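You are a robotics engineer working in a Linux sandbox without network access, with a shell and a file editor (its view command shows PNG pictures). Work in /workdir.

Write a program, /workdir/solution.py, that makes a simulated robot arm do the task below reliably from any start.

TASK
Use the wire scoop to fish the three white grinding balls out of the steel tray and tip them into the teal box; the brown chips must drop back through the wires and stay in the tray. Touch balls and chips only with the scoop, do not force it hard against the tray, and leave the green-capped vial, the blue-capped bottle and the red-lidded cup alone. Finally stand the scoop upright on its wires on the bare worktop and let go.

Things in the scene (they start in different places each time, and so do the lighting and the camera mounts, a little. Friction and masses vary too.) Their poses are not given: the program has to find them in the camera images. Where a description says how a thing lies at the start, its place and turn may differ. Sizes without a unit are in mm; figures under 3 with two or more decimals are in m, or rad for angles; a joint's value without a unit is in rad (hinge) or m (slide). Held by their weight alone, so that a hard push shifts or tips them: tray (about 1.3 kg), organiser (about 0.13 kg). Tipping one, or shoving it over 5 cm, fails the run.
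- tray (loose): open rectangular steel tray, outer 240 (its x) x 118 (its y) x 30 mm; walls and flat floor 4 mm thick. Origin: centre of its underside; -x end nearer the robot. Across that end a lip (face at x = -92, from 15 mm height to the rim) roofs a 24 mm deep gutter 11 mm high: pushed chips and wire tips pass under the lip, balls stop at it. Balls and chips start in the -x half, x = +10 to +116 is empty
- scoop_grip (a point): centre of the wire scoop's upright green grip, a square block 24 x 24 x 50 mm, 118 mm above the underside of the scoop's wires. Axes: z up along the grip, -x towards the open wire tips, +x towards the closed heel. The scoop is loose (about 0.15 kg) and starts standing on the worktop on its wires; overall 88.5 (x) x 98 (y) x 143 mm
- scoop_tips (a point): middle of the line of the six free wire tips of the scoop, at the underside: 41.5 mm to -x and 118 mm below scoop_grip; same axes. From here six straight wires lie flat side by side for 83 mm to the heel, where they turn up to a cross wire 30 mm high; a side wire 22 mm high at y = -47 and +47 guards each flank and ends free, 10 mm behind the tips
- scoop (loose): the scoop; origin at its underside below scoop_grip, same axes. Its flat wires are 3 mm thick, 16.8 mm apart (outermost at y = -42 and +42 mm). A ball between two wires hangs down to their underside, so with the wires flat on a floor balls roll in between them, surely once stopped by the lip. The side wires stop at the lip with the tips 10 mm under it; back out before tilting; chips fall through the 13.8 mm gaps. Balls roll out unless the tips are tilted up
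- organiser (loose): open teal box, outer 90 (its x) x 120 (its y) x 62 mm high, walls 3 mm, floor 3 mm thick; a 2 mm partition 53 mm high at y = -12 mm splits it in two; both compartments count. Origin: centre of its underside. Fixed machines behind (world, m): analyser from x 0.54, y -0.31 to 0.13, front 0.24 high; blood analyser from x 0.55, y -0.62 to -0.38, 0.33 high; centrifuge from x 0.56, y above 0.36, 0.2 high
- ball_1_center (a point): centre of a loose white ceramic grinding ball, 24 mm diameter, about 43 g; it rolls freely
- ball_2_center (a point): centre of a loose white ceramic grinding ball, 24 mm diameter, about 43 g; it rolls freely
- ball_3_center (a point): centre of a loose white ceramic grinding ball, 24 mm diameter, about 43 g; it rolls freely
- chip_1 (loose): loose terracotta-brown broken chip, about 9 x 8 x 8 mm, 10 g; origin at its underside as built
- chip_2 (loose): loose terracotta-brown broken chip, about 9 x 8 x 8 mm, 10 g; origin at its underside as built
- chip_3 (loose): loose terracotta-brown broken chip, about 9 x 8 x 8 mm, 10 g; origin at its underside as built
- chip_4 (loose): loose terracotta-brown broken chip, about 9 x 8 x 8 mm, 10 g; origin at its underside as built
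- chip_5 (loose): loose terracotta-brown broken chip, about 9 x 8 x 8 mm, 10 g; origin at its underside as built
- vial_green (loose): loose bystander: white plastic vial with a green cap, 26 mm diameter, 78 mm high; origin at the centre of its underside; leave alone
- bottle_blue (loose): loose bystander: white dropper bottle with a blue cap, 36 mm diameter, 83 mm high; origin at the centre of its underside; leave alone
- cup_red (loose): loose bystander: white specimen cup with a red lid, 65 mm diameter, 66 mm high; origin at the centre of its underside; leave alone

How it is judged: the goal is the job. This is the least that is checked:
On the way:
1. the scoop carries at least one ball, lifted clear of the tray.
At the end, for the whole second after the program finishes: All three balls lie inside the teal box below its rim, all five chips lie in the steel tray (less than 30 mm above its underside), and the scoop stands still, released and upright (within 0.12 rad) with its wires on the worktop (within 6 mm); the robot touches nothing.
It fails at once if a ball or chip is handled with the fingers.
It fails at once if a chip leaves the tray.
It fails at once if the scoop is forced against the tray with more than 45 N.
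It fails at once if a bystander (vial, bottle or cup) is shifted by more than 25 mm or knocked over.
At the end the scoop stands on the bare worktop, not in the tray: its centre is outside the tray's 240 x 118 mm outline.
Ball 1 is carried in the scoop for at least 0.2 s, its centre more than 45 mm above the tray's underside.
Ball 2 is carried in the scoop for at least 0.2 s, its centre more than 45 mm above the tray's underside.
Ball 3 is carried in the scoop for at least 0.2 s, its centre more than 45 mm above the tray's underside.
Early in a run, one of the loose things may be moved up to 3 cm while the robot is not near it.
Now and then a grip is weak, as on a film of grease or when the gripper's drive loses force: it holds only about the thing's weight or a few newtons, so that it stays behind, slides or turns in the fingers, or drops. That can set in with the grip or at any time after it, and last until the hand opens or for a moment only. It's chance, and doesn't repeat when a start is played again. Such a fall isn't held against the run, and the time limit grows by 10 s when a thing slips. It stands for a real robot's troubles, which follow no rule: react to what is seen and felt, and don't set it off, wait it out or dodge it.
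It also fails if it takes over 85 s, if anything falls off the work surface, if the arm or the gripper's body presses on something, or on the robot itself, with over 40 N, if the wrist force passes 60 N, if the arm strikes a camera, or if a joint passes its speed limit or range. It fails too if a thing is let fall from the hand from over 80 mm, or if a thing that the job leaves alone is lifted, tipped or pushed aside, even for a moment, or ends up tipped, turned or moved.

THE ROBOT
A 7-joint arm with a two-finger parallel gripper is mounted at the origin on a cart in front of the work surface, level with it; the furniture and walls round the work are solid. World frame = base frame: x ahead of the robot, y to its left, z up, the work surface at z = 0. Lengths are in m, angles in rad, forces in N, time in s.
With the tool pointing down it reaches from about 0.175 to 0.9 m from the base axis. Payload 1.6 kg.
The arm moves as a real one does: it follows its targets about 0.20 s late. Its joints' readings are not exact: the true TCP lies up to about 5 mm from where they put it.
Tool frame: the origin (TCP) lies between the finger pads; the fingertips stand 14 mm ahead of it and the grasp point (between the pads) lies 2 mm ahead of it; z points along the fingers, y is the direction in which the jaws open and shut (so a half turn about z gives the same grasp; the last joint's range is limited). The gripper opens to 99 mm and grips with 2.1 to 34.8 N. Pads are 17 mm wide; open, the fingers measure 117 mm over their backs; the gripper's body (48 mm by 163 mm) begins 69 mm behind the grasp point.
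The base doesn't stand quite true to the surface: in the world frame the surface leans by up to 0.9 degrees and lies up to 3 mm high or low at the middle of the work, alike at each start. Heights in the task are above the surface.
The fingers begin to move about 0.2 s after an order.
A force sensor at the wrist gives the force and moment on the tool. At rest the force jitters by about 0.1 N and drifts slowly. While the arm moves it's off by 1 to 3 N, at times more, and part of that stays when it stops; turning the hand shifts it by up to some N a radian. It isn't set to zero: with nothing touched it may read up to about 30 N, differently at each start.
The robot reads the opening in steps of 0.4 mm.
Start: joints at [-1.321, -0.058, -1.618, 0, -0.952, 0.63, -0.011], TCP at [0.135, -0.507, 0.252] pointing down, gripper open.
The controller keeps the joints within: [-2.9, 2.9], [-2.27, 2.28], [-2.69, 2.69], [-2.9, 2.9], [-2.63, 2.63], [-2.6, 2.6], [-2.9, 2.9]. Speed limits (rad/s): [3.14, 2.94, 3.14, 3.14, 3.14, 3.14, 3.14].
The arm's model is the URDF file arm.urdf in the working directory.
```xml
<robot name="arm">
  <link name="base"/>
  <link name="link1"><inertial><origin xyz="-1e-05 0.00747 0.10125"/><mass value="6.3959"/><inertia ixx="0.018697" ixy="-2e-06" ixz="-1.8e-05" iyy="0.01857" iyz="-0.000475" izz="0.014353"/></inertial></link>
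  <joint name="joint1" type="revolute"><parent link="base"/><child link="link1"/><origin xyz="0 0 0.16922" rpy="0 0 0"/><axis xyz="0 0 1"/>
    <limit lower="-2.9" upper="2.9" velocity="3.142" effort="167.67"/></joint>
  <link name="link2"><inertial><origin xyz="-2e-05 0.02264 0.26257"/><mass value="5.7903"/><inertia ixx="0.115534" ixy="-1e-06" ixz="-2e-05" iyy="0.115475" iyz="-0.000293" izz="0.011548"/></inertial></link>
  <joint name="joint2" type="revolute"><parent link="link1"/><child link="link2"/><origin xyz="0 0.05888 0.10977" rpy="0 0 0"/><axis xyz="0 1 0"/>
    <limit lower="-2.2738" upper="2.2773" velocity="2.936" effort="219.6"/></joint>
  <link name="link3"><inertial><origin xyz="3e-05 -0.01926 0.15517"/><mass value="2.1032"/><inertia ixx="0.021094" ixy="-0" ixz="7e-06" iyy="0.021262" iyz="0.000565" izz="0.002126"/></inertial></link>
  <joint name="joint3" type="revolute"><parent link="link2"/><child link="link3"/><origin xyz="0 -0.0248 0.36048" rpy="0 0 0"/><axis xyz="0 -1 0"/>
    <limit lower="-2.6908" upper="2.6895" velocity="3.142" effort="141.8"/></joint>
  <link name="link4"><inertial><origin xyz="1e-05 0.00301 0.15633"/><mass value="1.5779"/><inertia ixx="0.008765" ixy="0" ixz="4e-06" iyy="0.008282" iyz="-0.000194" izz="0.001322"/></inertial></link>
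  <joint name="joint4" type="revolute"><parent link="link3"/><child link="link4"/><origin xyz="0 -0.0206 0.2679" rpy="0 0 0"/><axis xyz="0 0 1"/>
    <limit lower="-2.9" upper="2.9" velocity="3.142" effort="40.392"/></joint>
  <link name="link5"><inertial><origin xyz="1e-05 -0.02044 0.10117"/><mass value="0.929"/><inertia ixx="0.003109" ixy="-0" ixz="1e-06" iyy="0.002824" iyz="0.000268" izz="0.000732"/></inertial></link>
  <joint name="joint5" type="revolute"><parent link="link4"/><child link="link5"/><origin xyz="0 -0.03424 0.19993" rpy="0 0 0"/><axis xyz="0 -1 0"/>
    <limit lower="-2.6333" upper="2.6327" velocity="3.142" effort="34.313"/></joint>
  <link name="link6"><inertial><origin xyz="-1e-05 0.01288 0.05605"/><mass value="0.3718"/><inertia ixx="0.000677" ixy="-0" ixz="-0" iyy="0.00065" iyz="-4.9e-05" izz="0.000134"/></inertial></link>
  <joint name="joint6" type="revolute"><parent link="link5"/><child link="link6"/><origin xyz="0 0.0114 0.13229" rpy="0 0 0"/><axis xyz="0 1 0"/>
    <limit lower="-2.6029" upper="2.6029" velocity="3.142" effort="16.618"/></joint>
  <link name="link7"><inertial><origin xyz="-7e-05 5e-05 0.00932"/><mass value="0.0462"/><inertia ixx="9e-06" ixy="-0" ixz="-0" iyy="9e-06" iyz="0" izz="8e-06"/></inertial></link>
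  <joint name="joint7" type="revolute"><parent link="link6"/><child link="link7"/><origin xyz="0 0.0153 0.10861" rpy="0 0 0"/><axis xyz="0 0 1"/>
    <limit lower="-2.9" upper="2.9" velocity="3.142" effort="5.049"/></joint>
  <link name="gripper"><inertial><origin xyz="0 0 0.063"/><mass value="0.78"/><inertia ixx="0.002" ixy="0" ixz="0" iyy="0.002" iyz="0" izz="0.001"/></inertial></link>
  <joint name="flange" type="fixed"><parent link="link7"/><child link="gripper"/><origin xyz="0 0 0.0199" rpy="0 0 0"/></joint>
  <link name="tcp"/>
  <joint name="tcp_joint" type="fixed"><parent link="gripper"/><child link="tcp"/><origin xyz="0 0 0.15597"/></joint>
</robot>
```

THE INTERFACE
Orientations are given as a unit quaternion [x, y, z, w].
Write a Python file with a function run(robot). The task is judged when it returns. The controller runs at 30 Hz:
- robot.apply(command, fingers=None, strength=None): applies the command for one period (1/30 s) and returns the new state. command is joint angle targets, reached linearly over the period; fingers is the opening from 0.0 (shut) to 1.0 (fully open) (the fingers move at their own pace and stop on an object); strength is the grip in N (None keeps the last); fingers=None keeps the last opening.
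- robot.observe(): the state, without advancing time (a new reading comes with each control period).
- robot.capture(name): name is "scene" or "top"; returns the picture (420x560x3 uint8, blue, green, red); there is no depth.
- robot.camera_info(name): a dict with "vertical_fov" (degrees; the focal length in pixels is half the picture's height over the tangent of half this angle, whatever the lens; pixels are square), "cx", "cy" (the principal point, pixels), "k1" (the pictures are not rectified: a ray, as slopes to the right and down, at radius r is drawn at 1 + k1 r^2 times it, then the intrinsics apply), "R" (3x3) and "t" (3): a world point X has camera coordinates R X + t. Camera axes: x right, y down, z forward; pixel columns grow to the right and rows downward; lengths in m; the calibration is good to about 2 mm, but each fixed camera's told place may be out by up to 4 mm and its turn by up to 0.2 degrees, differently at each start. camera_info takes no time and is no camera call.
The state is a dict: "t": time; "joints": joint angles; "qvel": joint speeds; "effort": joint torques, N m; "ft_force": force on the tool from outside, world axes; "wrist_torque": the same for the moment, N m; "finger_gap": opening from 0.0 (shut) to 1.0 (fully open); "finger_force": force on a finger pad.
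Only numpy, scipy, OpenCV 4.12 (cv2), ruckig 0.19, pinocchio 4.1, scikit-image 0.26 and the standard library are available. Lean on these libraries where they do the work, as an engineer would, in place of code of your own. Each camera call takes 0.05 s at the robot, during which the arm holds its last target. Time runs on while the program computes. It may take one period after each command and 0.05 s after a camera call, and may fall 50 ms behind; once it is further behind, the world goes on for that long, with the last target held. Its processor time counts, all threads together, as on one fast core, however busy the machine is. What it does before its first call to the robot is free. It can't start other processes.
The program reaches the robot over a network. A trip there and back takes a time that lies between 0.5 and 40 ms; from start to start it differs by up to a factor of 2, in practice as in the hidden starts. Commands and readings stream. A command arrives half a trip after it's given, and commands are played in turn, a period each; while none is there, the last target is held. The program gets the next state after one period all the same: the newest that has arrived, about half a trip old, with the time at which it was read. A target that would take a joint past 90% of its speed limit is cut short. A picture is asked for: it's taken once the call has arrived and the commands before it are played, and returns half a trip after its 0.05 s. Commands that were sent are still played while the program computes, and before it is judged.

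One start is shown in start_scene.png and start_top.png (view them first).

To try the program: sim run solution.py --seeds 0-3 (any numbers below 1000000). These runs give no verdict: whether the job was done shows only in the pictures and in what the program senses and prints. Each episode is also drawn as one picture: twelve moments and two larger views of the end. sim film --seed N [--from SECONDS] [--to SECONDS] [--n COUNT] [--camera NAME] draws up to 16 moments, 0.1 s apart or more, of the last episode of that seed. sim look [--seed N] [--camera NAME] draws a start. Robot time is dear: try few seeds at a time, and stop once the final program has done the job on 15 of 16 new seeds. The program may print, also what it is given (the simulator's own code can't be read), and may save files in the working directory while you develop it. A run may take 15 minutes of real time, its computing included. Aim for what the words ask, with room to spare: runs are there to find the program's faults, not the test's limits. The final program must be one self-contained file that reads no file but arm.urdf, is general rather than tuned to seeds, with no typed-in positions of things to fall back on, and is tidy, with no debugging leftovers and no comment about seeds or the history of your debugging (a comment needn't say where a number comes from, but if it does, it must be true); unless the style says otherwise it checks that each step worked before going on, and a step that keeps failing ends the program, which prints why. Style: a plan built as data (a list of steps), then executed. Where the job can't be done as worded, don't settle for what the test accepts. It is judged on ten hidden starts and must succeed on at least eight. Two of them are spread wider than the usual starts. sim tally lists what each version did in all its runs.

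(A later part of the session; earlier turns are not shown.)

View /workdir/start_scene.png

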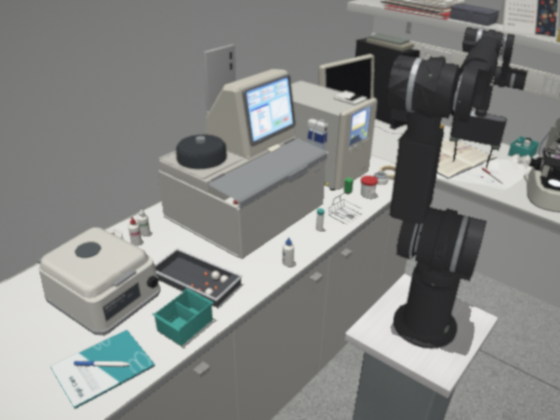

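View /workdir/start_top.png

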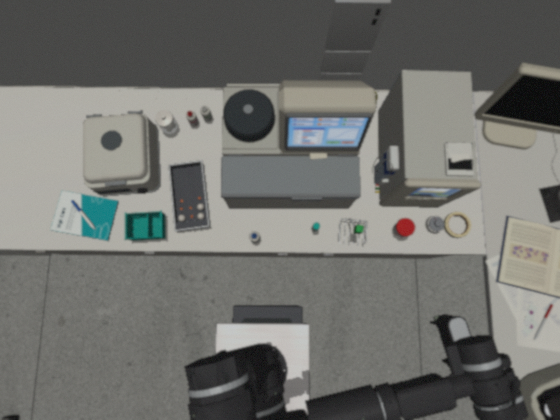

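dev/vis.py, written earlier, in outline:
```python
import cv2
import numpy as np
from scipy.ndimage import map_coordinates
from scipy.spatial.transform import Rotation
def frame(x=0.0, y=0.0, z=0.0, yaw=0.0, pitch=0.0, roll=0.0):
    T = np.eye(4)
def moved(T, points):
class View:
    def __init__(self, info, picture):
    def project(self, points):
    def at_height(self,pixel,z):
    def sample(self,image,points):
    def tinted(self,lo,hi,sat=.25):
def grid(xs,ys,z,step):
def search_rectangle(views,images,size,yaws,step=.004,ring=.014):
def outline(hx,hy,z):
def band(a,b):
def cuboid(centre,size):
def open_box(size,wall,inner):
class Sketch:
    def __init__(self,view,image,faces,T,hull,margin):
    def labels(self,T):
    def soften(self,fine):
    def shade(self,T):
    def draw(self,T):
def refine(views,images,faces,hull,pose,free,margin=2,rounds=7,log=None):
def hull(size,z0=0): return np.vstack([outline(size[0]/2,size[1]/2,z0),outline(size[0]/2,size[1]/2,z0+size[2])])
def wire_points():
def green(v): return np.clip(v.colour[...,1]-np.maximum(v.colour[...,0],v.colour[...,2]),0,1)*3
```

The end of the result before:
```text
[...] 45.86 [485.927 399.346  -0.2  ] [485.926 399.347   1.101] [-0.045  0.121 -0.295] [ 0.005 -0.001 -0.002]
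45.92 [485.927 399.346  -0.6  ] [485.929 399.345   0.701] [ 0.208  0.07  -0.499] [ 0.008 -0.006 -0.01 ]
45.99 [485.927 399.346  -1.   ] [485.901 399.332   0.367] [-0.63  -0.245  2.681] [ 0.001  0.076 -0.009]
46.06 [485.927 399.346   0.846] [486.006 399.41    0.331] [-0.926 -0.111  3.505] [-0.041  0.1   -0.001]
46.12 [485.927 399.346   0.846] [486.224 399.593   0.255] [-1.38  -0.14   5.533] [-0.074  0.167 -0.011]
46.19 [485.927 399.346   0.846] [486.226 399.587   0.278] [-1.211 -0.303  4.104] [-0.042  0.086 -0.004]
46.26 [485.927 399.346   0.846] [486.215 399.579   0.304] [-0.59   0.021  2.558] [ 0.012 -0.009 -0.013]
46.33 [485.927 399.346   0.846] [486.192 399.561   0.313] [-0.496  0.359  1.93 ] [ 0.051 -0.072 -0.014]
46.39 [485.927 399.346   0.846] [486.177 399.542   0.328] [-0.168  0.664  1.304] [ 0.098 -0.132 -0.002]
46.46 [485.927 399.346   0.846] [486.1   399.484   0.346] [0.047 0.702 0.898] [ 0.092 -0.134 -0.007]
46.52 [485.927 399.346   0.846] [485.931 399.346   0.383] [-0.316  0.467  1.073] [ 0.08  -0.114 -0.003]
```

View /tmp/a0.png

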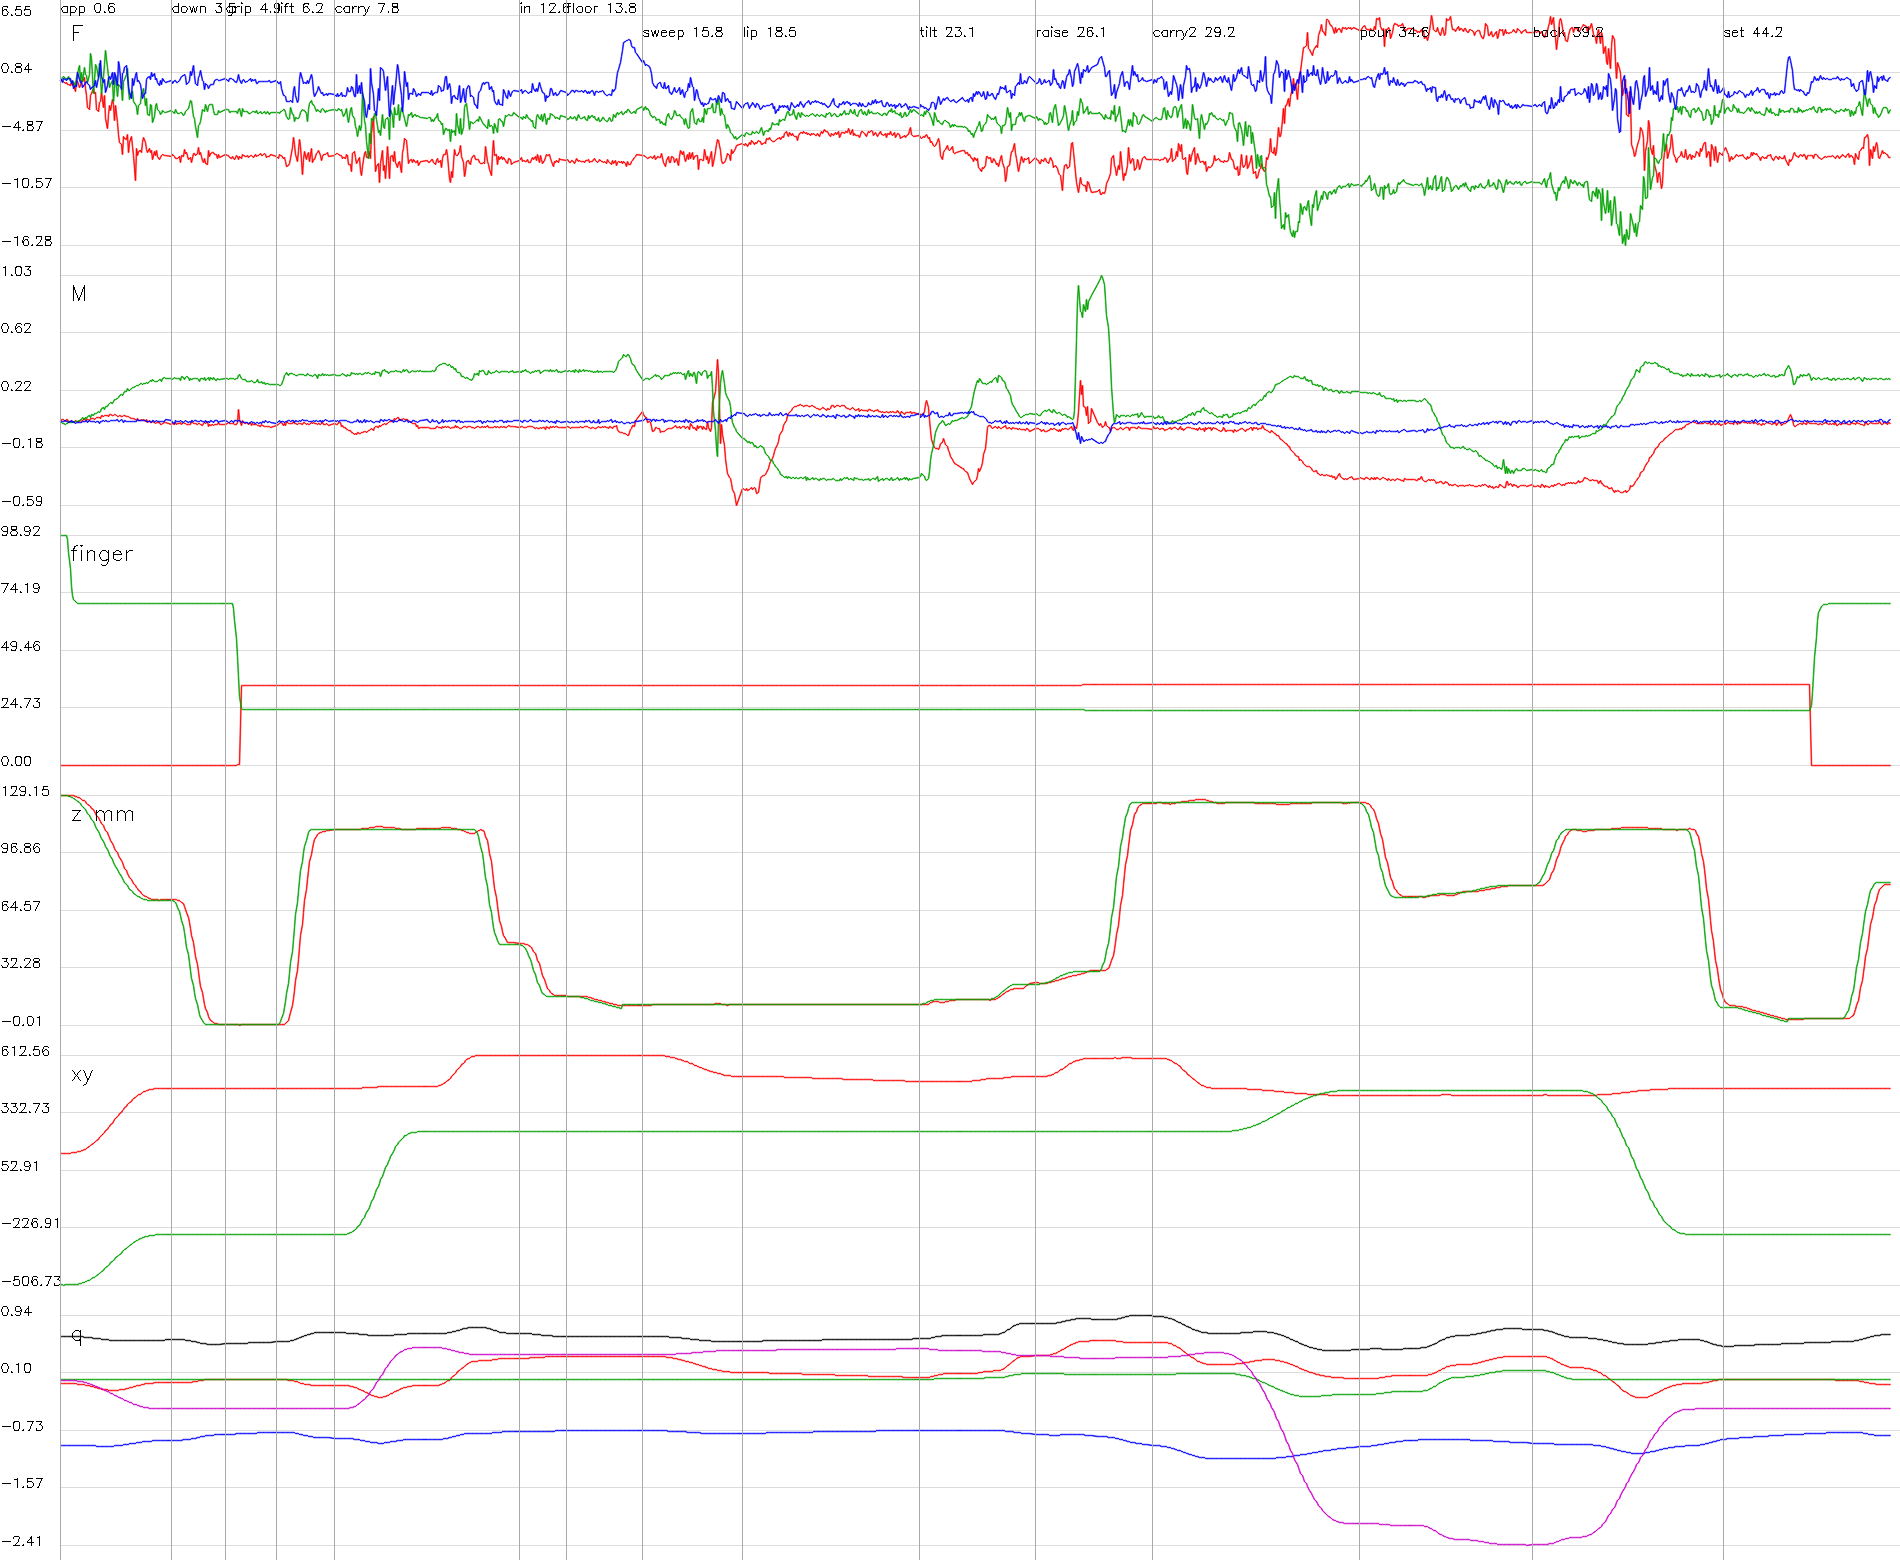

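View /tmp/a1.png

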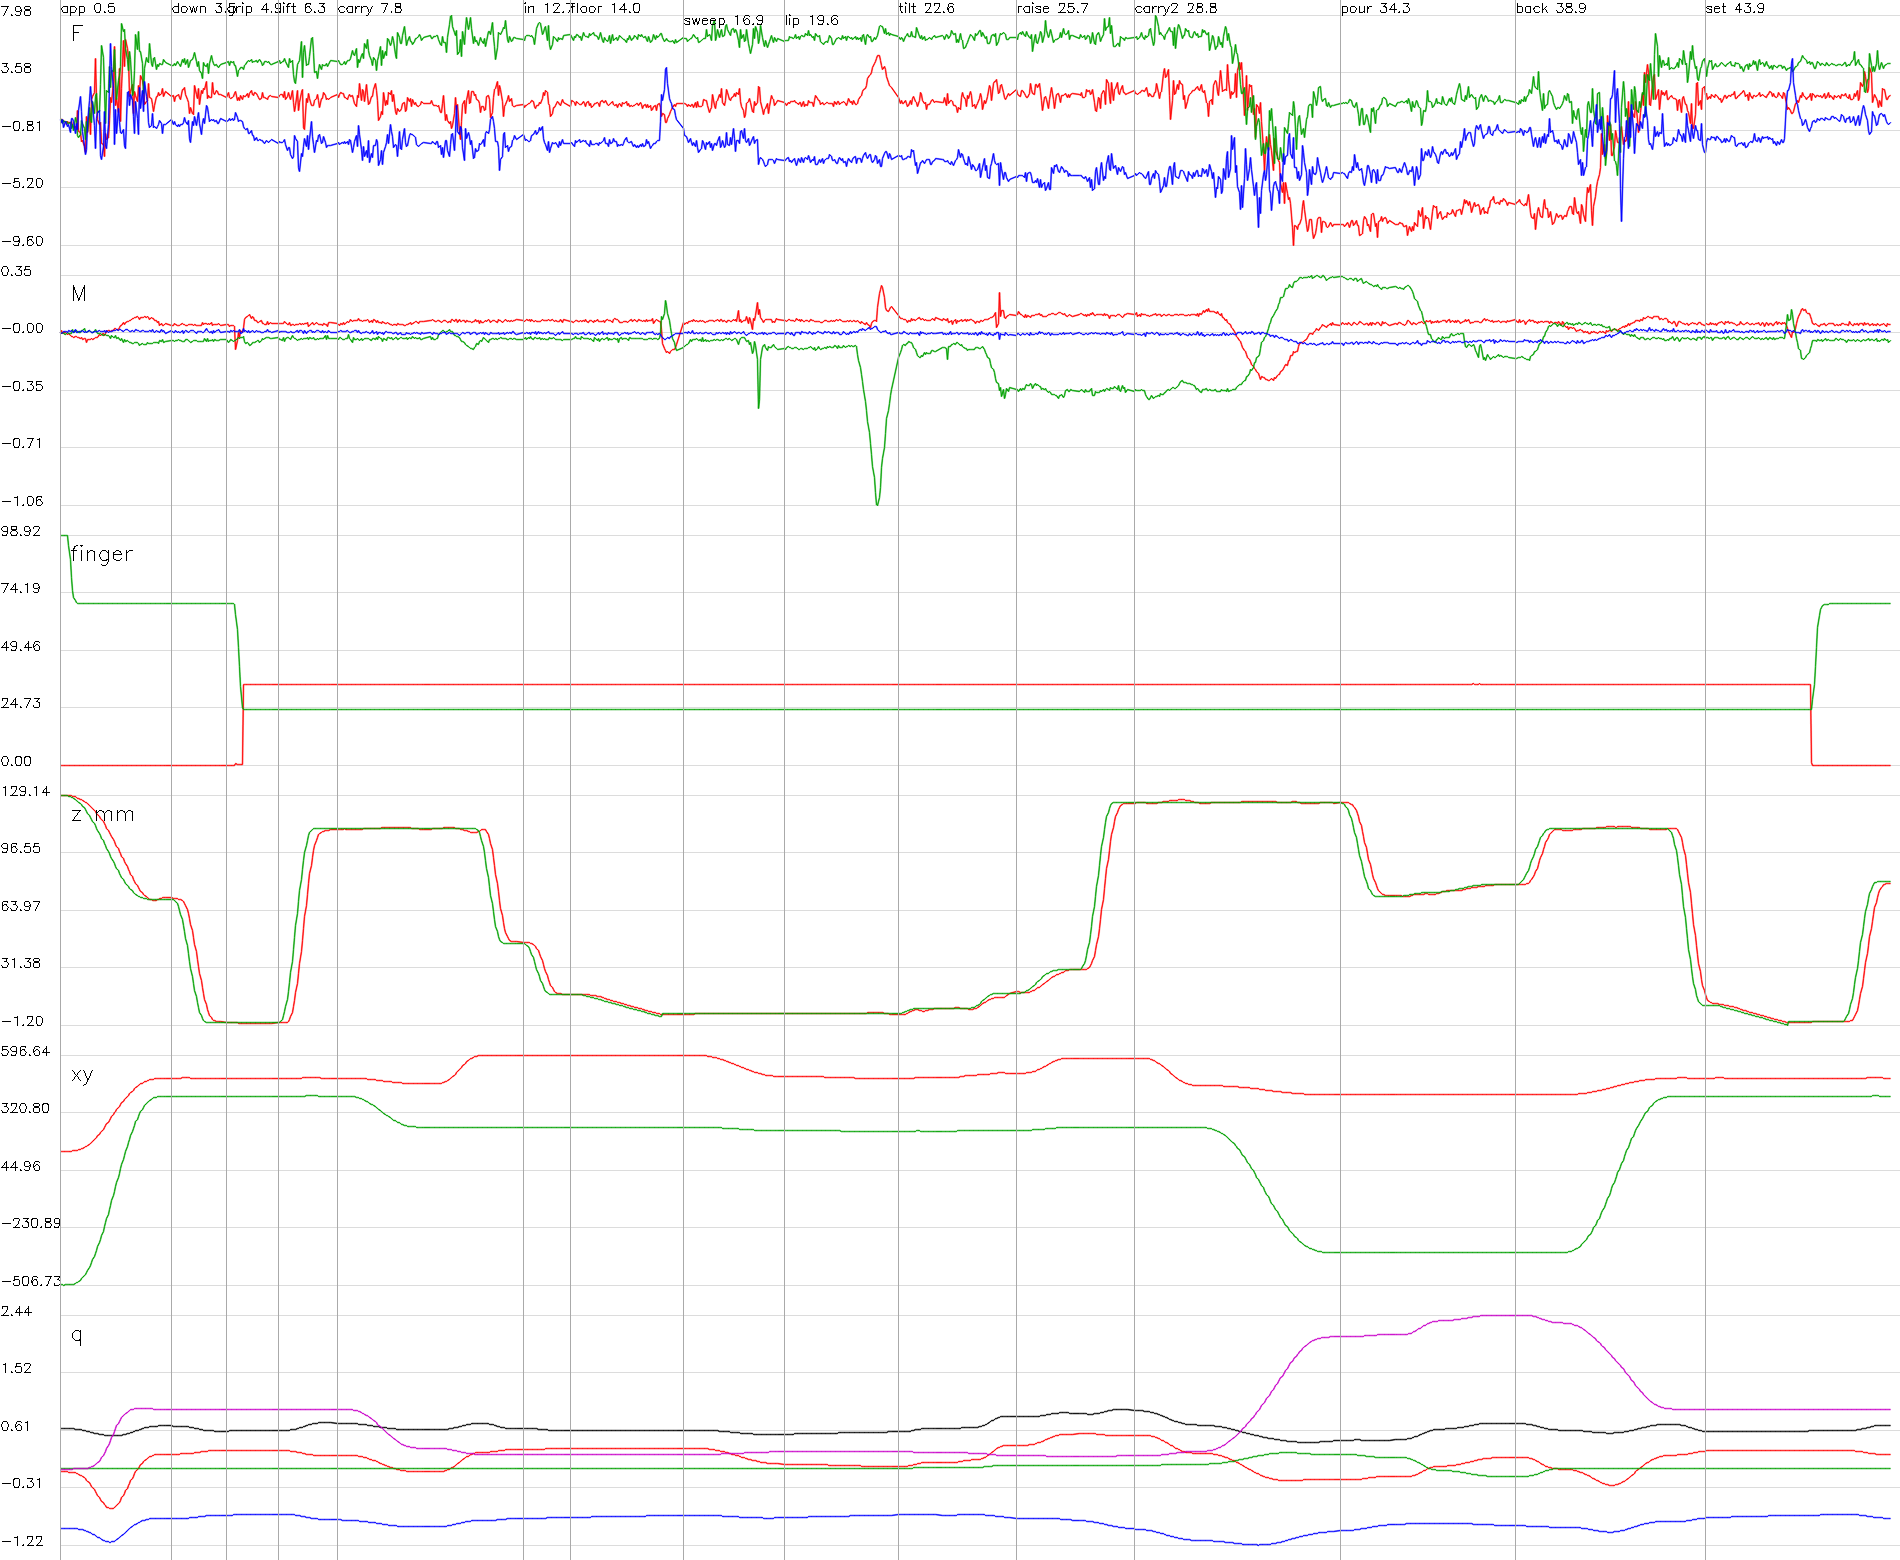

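```bash
cd /workdir; cat > /tmp/h.py <<'E'
import sys,pickle,time;sys.path.insert(0,'dev');from vis import *;import vis
np.set_printoptions(precision=3,suppress=True,linewidth=200)
FING=[cuboid([0,s*.0165,.123+.03],[.018,.009,.084]) for s in(-1,1)]
class HS(Sketch):
    pass
def fit(v,H,free):
    side=np.sign(moved(np.linalg.inv(H),v.eye)[1]);fing=np.array(FING[int(side>0)])
    img=green(v);p=np.zeros(5);st=np.array([.0015,.0015,.0015,.05,.0015])
    def scoop(p): return frame(p[0],p[1],p[2]+.123,0,p[3])@frame(z=-.123)
    def faces(p): return np.vstack([moved(H@scoop(p),GRIP_FACES),moved(H@frame(p[4],p[1]),fing)])
    s=Sketch(v,img,faces(p),H,hull(GRIP_SIZE,.093),7);I=np.eye(4)
    def draw(p): s.faces=faces(p);return s.draw(I)
    for n in range(10):
        s.faces=faces(p);s.weight[:]=1;e,A=s.shade(I);s.shades[0]=0;s.shades[6:]=0
        if n<3:s.shades[1:6]=np.percentile(s.seen[s.seen>.08],80)
        e=s.seen-draw(p)
        J=np.stack([(draw(p+d)-draw(p-d))/2 for d in np.diag(st)[free]],1)
        d=np.clip(np.linalg.solve(J.T@J+.01*np.eye(len(free)),J.T@e),-2,2);p[free]+=d*st[free]
    return p*[1e3,1e3,1e3,1,1e3],e.std(),s.seen.sum()
for k in (0,1):
  D=pickle.load(open(f'data/e{k}.pkl','rb'))
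  for tag,ims,l in D['pics'][3:-1]:
    v=View(D['info']['scene'],ims['scene']);t=time.time()
    print(k,'%-7s'%tag,*fit(v,l['at'],[0,2,3])[:1],*fit(v,l['at'],[0,1,2,3]),time.time()-t)
E
python3 /tmp/h.py; sim film --seed 0 --from 14 --to 22 --n 4 --camera scene
```

```text
0 grip    [-1.872  0.     2.722 -0.052  0.   ] [  8.792 -11.435  -4.715  -0.04    0.   ] 0.025134992 22.698385 0.042778730392456055
0 lift    [-1.515  0.     2.068 -0.05   0.   ] [ 10.22  -12.441  -4.839   0.024   0.   ] 0.027465757 28.108932 0.0405275821685791
0 carry   [ 3.808  0.     5.073 -0.009  0.   ] [11.034 -6.052 -1.531 -0.046  0.   ] 0.021900171 40.106194 0.0428004264831543
0 carry   [-1.279  0.     5.912 -0.132  0.   ] [11.682 -6.776 -1.555  0.003  0.   ] 0.018607948 34.266106 0.04202103614807129
0 in      [-1.66   0.     8.986 -0.101  0.   ] [12.183 -7.439 -1.394 -0.021  0.   ] 0.018656706 32.15296 0.042528629302978516
0 floor   [-1.373  0.     9.734 -0.062  0.   ] [11.918 -7.223 -0.703  0.008  0.   ] 0.019301746 31.933617 0.042378902435302734
0 sweep   [-0.202  0.     6.433 -0.133  0.   ] [11.41  -6.988 -1.418 -0.069  0.   ] 0.019357571 31.34967 0.04268455505371094
0 lip     [-0.201  0.     9.112 -0.082  0.   ] [11.056 -7.012  0.194 -0.031  0.   ] 0.01966966 31.123676 0.04305076599121094
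0 tilt    [ 2.767  0.     5.399 -0.048  0.   ] [11.079 -6.167 -1.062 -0.052  0.   ] 0.019299245 34.17092 0.04239201545715332
0 tilt    [ 0.9    0.     3.242 -0.059  0.   ] [11.103 -5.305 -1.518  0.009  0.   ] 0.019091893 47.737984 0.04273581504821777
0 raise   [-1.641  0.     3.403 -0.021  0.   ] [12.267 -6.206 -2.468  0.113  0.   ] 0.019657822 50.28037 0.042029619216918945
0 raise   [-1.592  0.     2.795 -0.057  0.   ] [11.176 -6.007 -2.131  0.072  0.   ] 0.022056915 50.091698 0.04134869575500488
0 carry2  [15.763  0.     6.132  0.147  0.   ] [10.632  4.908 -1.616  0.118  0.   ] 0.025210595 79.64518 0.04379129409790039
0 pour    [15.587  0.     3.874  0.179  0.   ] [10.724  4.521 -3.097  0.148  0.   ] 0.0282017 90.976 0.043222665786743164
0 pour    [13.892  0.     7.401 -0.142  0.   ] [11.896  4.128 -2.228  0.273  0.   ] 0.051947284 124.52017 0.04472684860229492
1 grip    [ 2.354  0.    -3.63  -0.206  0.   ] [-9.353  3.711  6.471 -0.251  0.   ] 0.029696394 99.103455 0.04294753074645996
1 lift    [ 2.739  0.    -3.927 -0.186  0.   ] [-9.222  3.818  4.661 -0.255  0.   ] 0.036090598 109.854004 0.04497051239013672
1 carry   [0.325 0.    3.589 0.152 0.   ] [-3.704  5.435  7.648  0.108  0.   ] 0.025001407 84.409195 0.043169498443603516
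1 carry   [0.234 0.    5.028 0.119 0.   ] [-3.691  4.134  8.078  0.082  0.   ] 0.027577048 72.20531 0.04140138626098633
1 in      [1.659 0.    3.122 0.068 0.   ] [-3.462  4.378  7.951  0.05   0.   ] 0.026884656 68.835266 0.04191231727600098
1 floor   [1.527 0.    2.554 0.057 0.   ] [-3.346  4.202  7.482  0.045  0.   ] 0.02635621 67.83487 0.041284799575805664
1 sweep   [-0.581  0.     4.676  0.081  0.   ] [-2.957  3.883  7.019  0.058  0.   ] 0.023763258 70.54271 0.04288792610168457
1 lip     [-1.596  0.     5.142 -0.013  0.   ] [-3.839  4.866  7.497 -0.025  0.   ] 0.026082091 71.270905 0.041567087173461914
1 tilt    [1.515 0.    3.347 0.081 0.   ] [-3.608  5.229  8.092  0.047  0.   ] 0.026965536 73.873184 0.04183363914489746
1 tilt    [-0.462  0.     6.563  0.091  0.   ] [-4.975  4.89   9.044  0.053  0.   ] 0.022351302 81.561646 0.04248833656311035
1 raise   [0.915 0.    4.115 0.077 0.   ] [-6.127  4.871  8.148  0.025  0.   ] 0.02505842 79.438354 0.042311668395996094
1 raise   [-1.092  0.     3.457  0.116  0.   ] [-5.967  4.478  5.995  0.067  0.   ] 0.025067443 87.239044 0.04418301582336426
1 carry2  [-2.726  0.     1.722  0.025  0.   ] [-3.905  4.577 -2.115  0.023  0.   ] 0.027999232 16.950605 0.041402339935302734
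1 pour    [-3.524  0.     3.176 -0.088  0.   ] [-4.754  4.004 -0.079 -0.127  0.   ] 0.03678231 17.46637 0.042946815490722656
1 pour    [-7.738  0.     2.263  0.073  0.   ] [-5.181 -5.619  4.711  0.049  0.   ] 0.033967875 28.983559 0.042949676513671875
picture: /workdir/pics/part_0_0.png
```

```bash
cd /workdir; cat > /tmp/o.py <<'E'
import sys,pickle,time;sys.path.insert(0,'dev');from vis import *
np.set_printoptions(precision=4,suppress=True,linewidth=200)
R=[]
for k in (0,1):
  D=pickle.load(open(f'data/e{k}.pkl','rb'));T=[]
  g0=[np.array([.4499,-.2617,0,-.11]),np.array([.4859,.3993,0,-.26])][k]
  for i in(0,1,-1):
    ims=D['pics'][i][1]
    for c in (('top','scene') if i==0 else ('scene',)):
        v=View(D['info'][c],ims[c]);print(k,i,c,refine([v],[green(v)],GRIP_FACES,hull(GRIP_SIZE,.093),g0,[0,1],margin=5))
  for i in(1,2,3,8):
    tag,ims,l=D['pics'][i];v=View(D['info']['scene'],ims['scene']);H=l['at'];q=v.project(H[:3,3]+[0,0,.15]).astype(int)
    im=cv2.resize(ims['scene'][q[1]-40:q[1]+40,q[0]-40:q[0]+40],None,fx=6,fy=6,interpolation=cv2.INTER_CUBIC)
    gap=l['finger_gap']*.099
    for f in cuboid([0,gap/2+.0045,.123+.028],[.017,.009,.084])+cuboid([0,-gap/2-.0045,.123+.028],[.017,.009,.084])+cuboid([0,0,.123+.067+.03],[.048,.163,.06]):
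        cv2.polylines(im,[((v.project(moved(H,f))-q+40.5)*6).astype('i4')],True,(0,0,255))
    T.append(im)
  R.append(np.hstack(T))
cv2.imwrite('/tmp/a.png',np.vstack(R))
E
python3 /tmp/o.py
```

View /tmp/a.png

View /workdir/pics/part_0_0.png

```text
0 0 top [ 0.45   -0.2612  0.     -0.11  ]
0 0 scene [ 0.445  -0.2606  0.     -0.11  ]
0 1 scene [ 0.446  -0.2623  0.     -0.11  ]
0 -1 scene [ 0.447  -0.2632  0.     -0.11  ]
1 0 top [ 0.483   0.3989  0.     -0.26  ]
1 0 scene [ 0.487   0.4004  0.     -0.26  ]
1 1 scene [ 0.4867  0.4019  0.     -0.26  ]
1 -1 scene [ 0.4859  0.3994  0.     -0.26  ]
```

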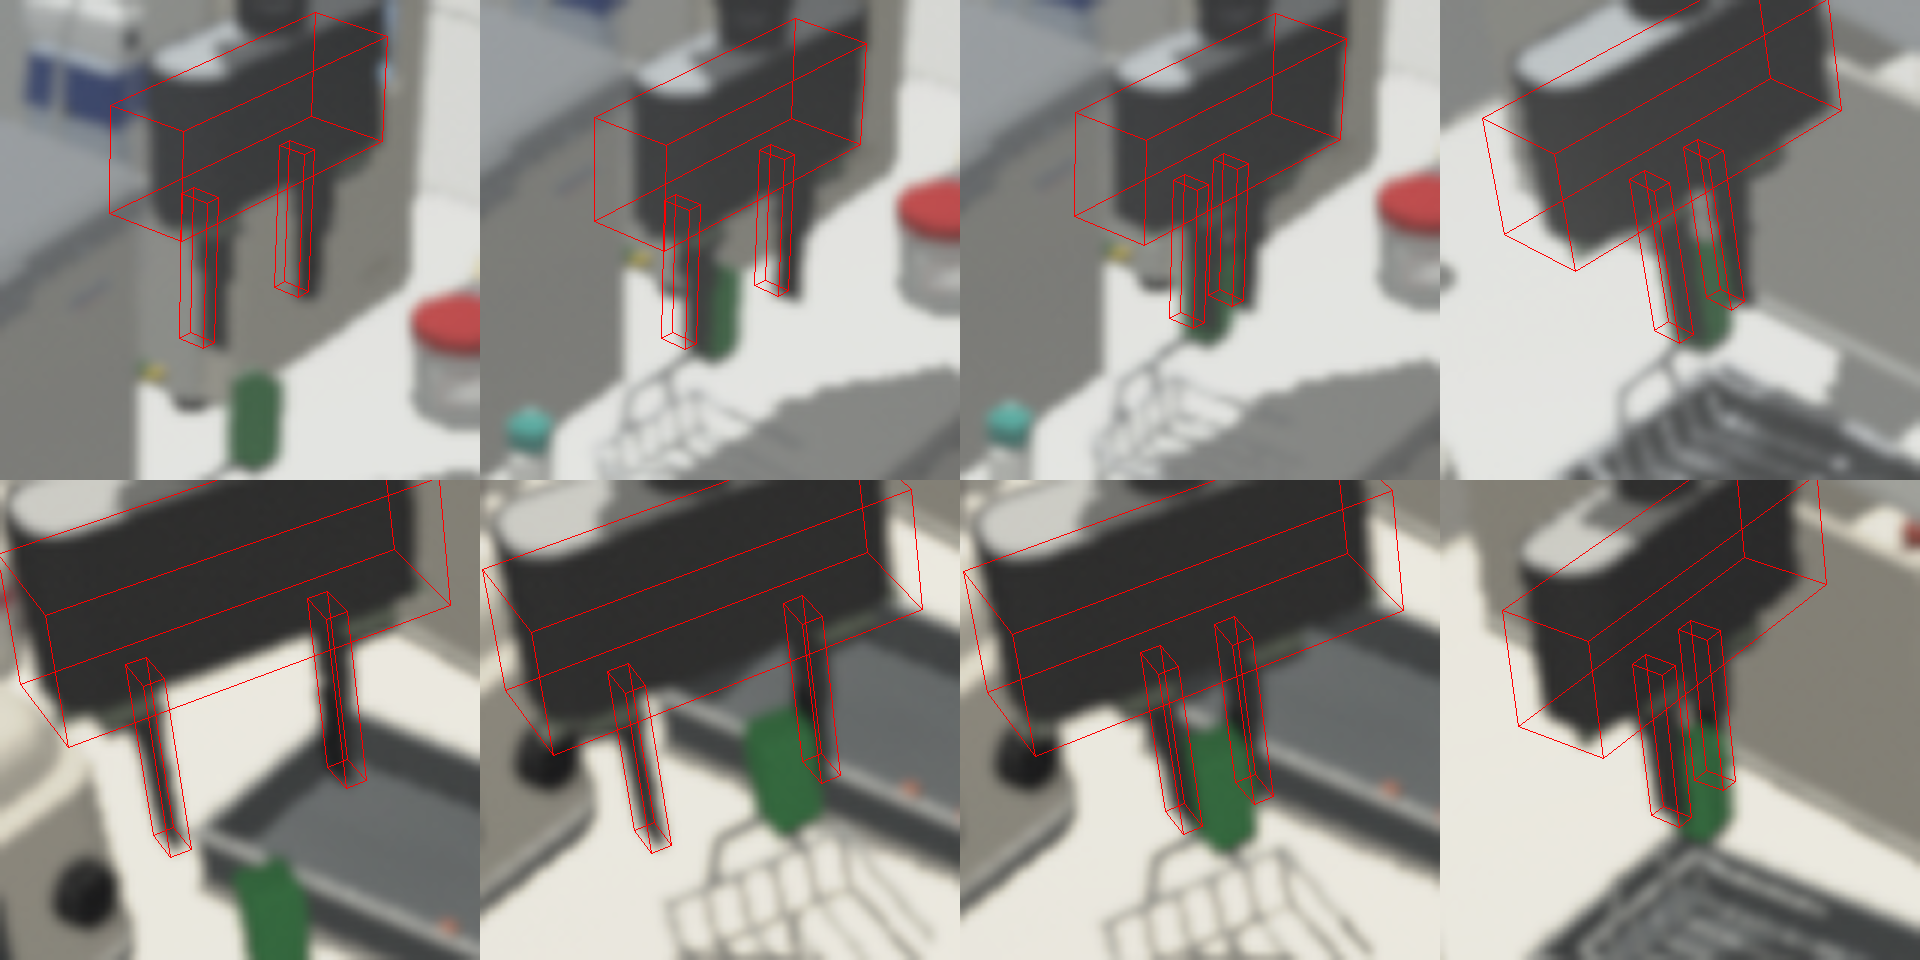

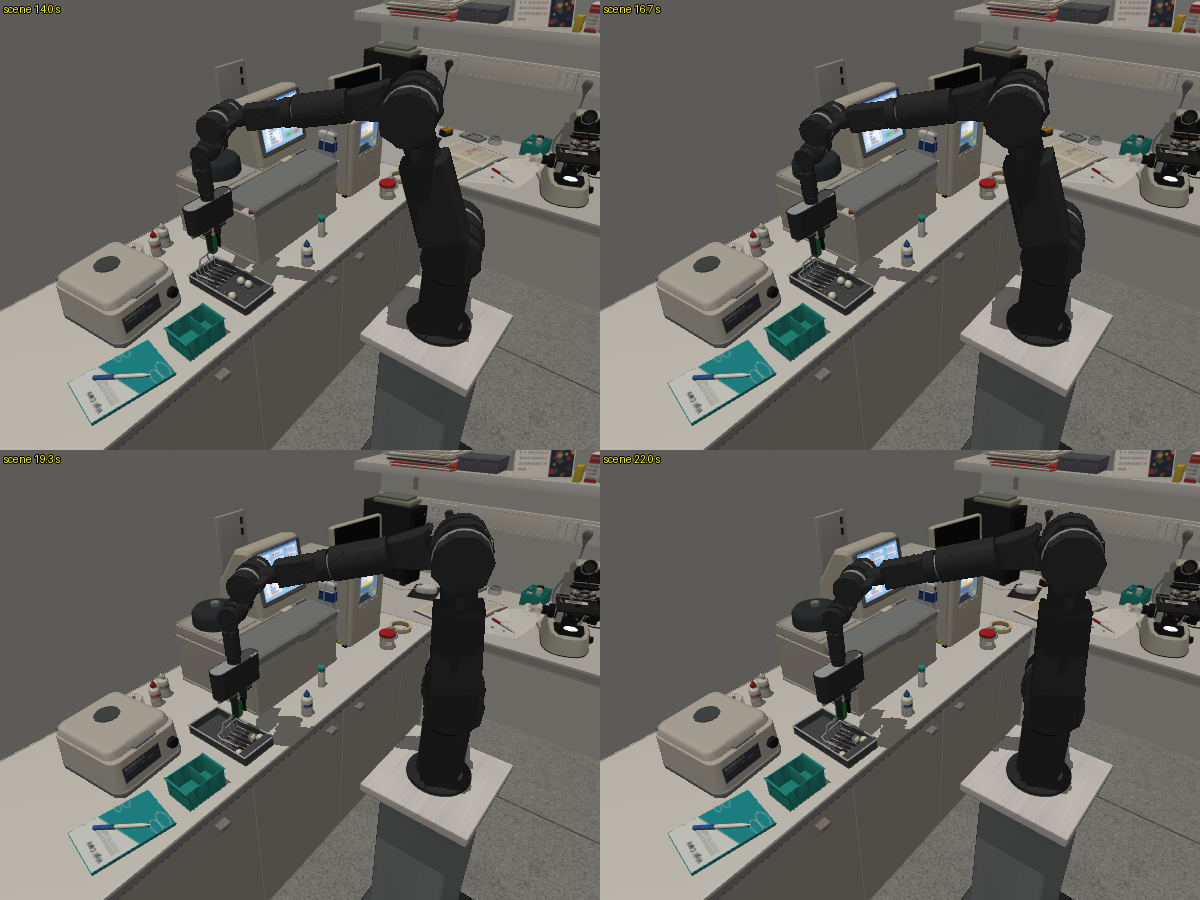

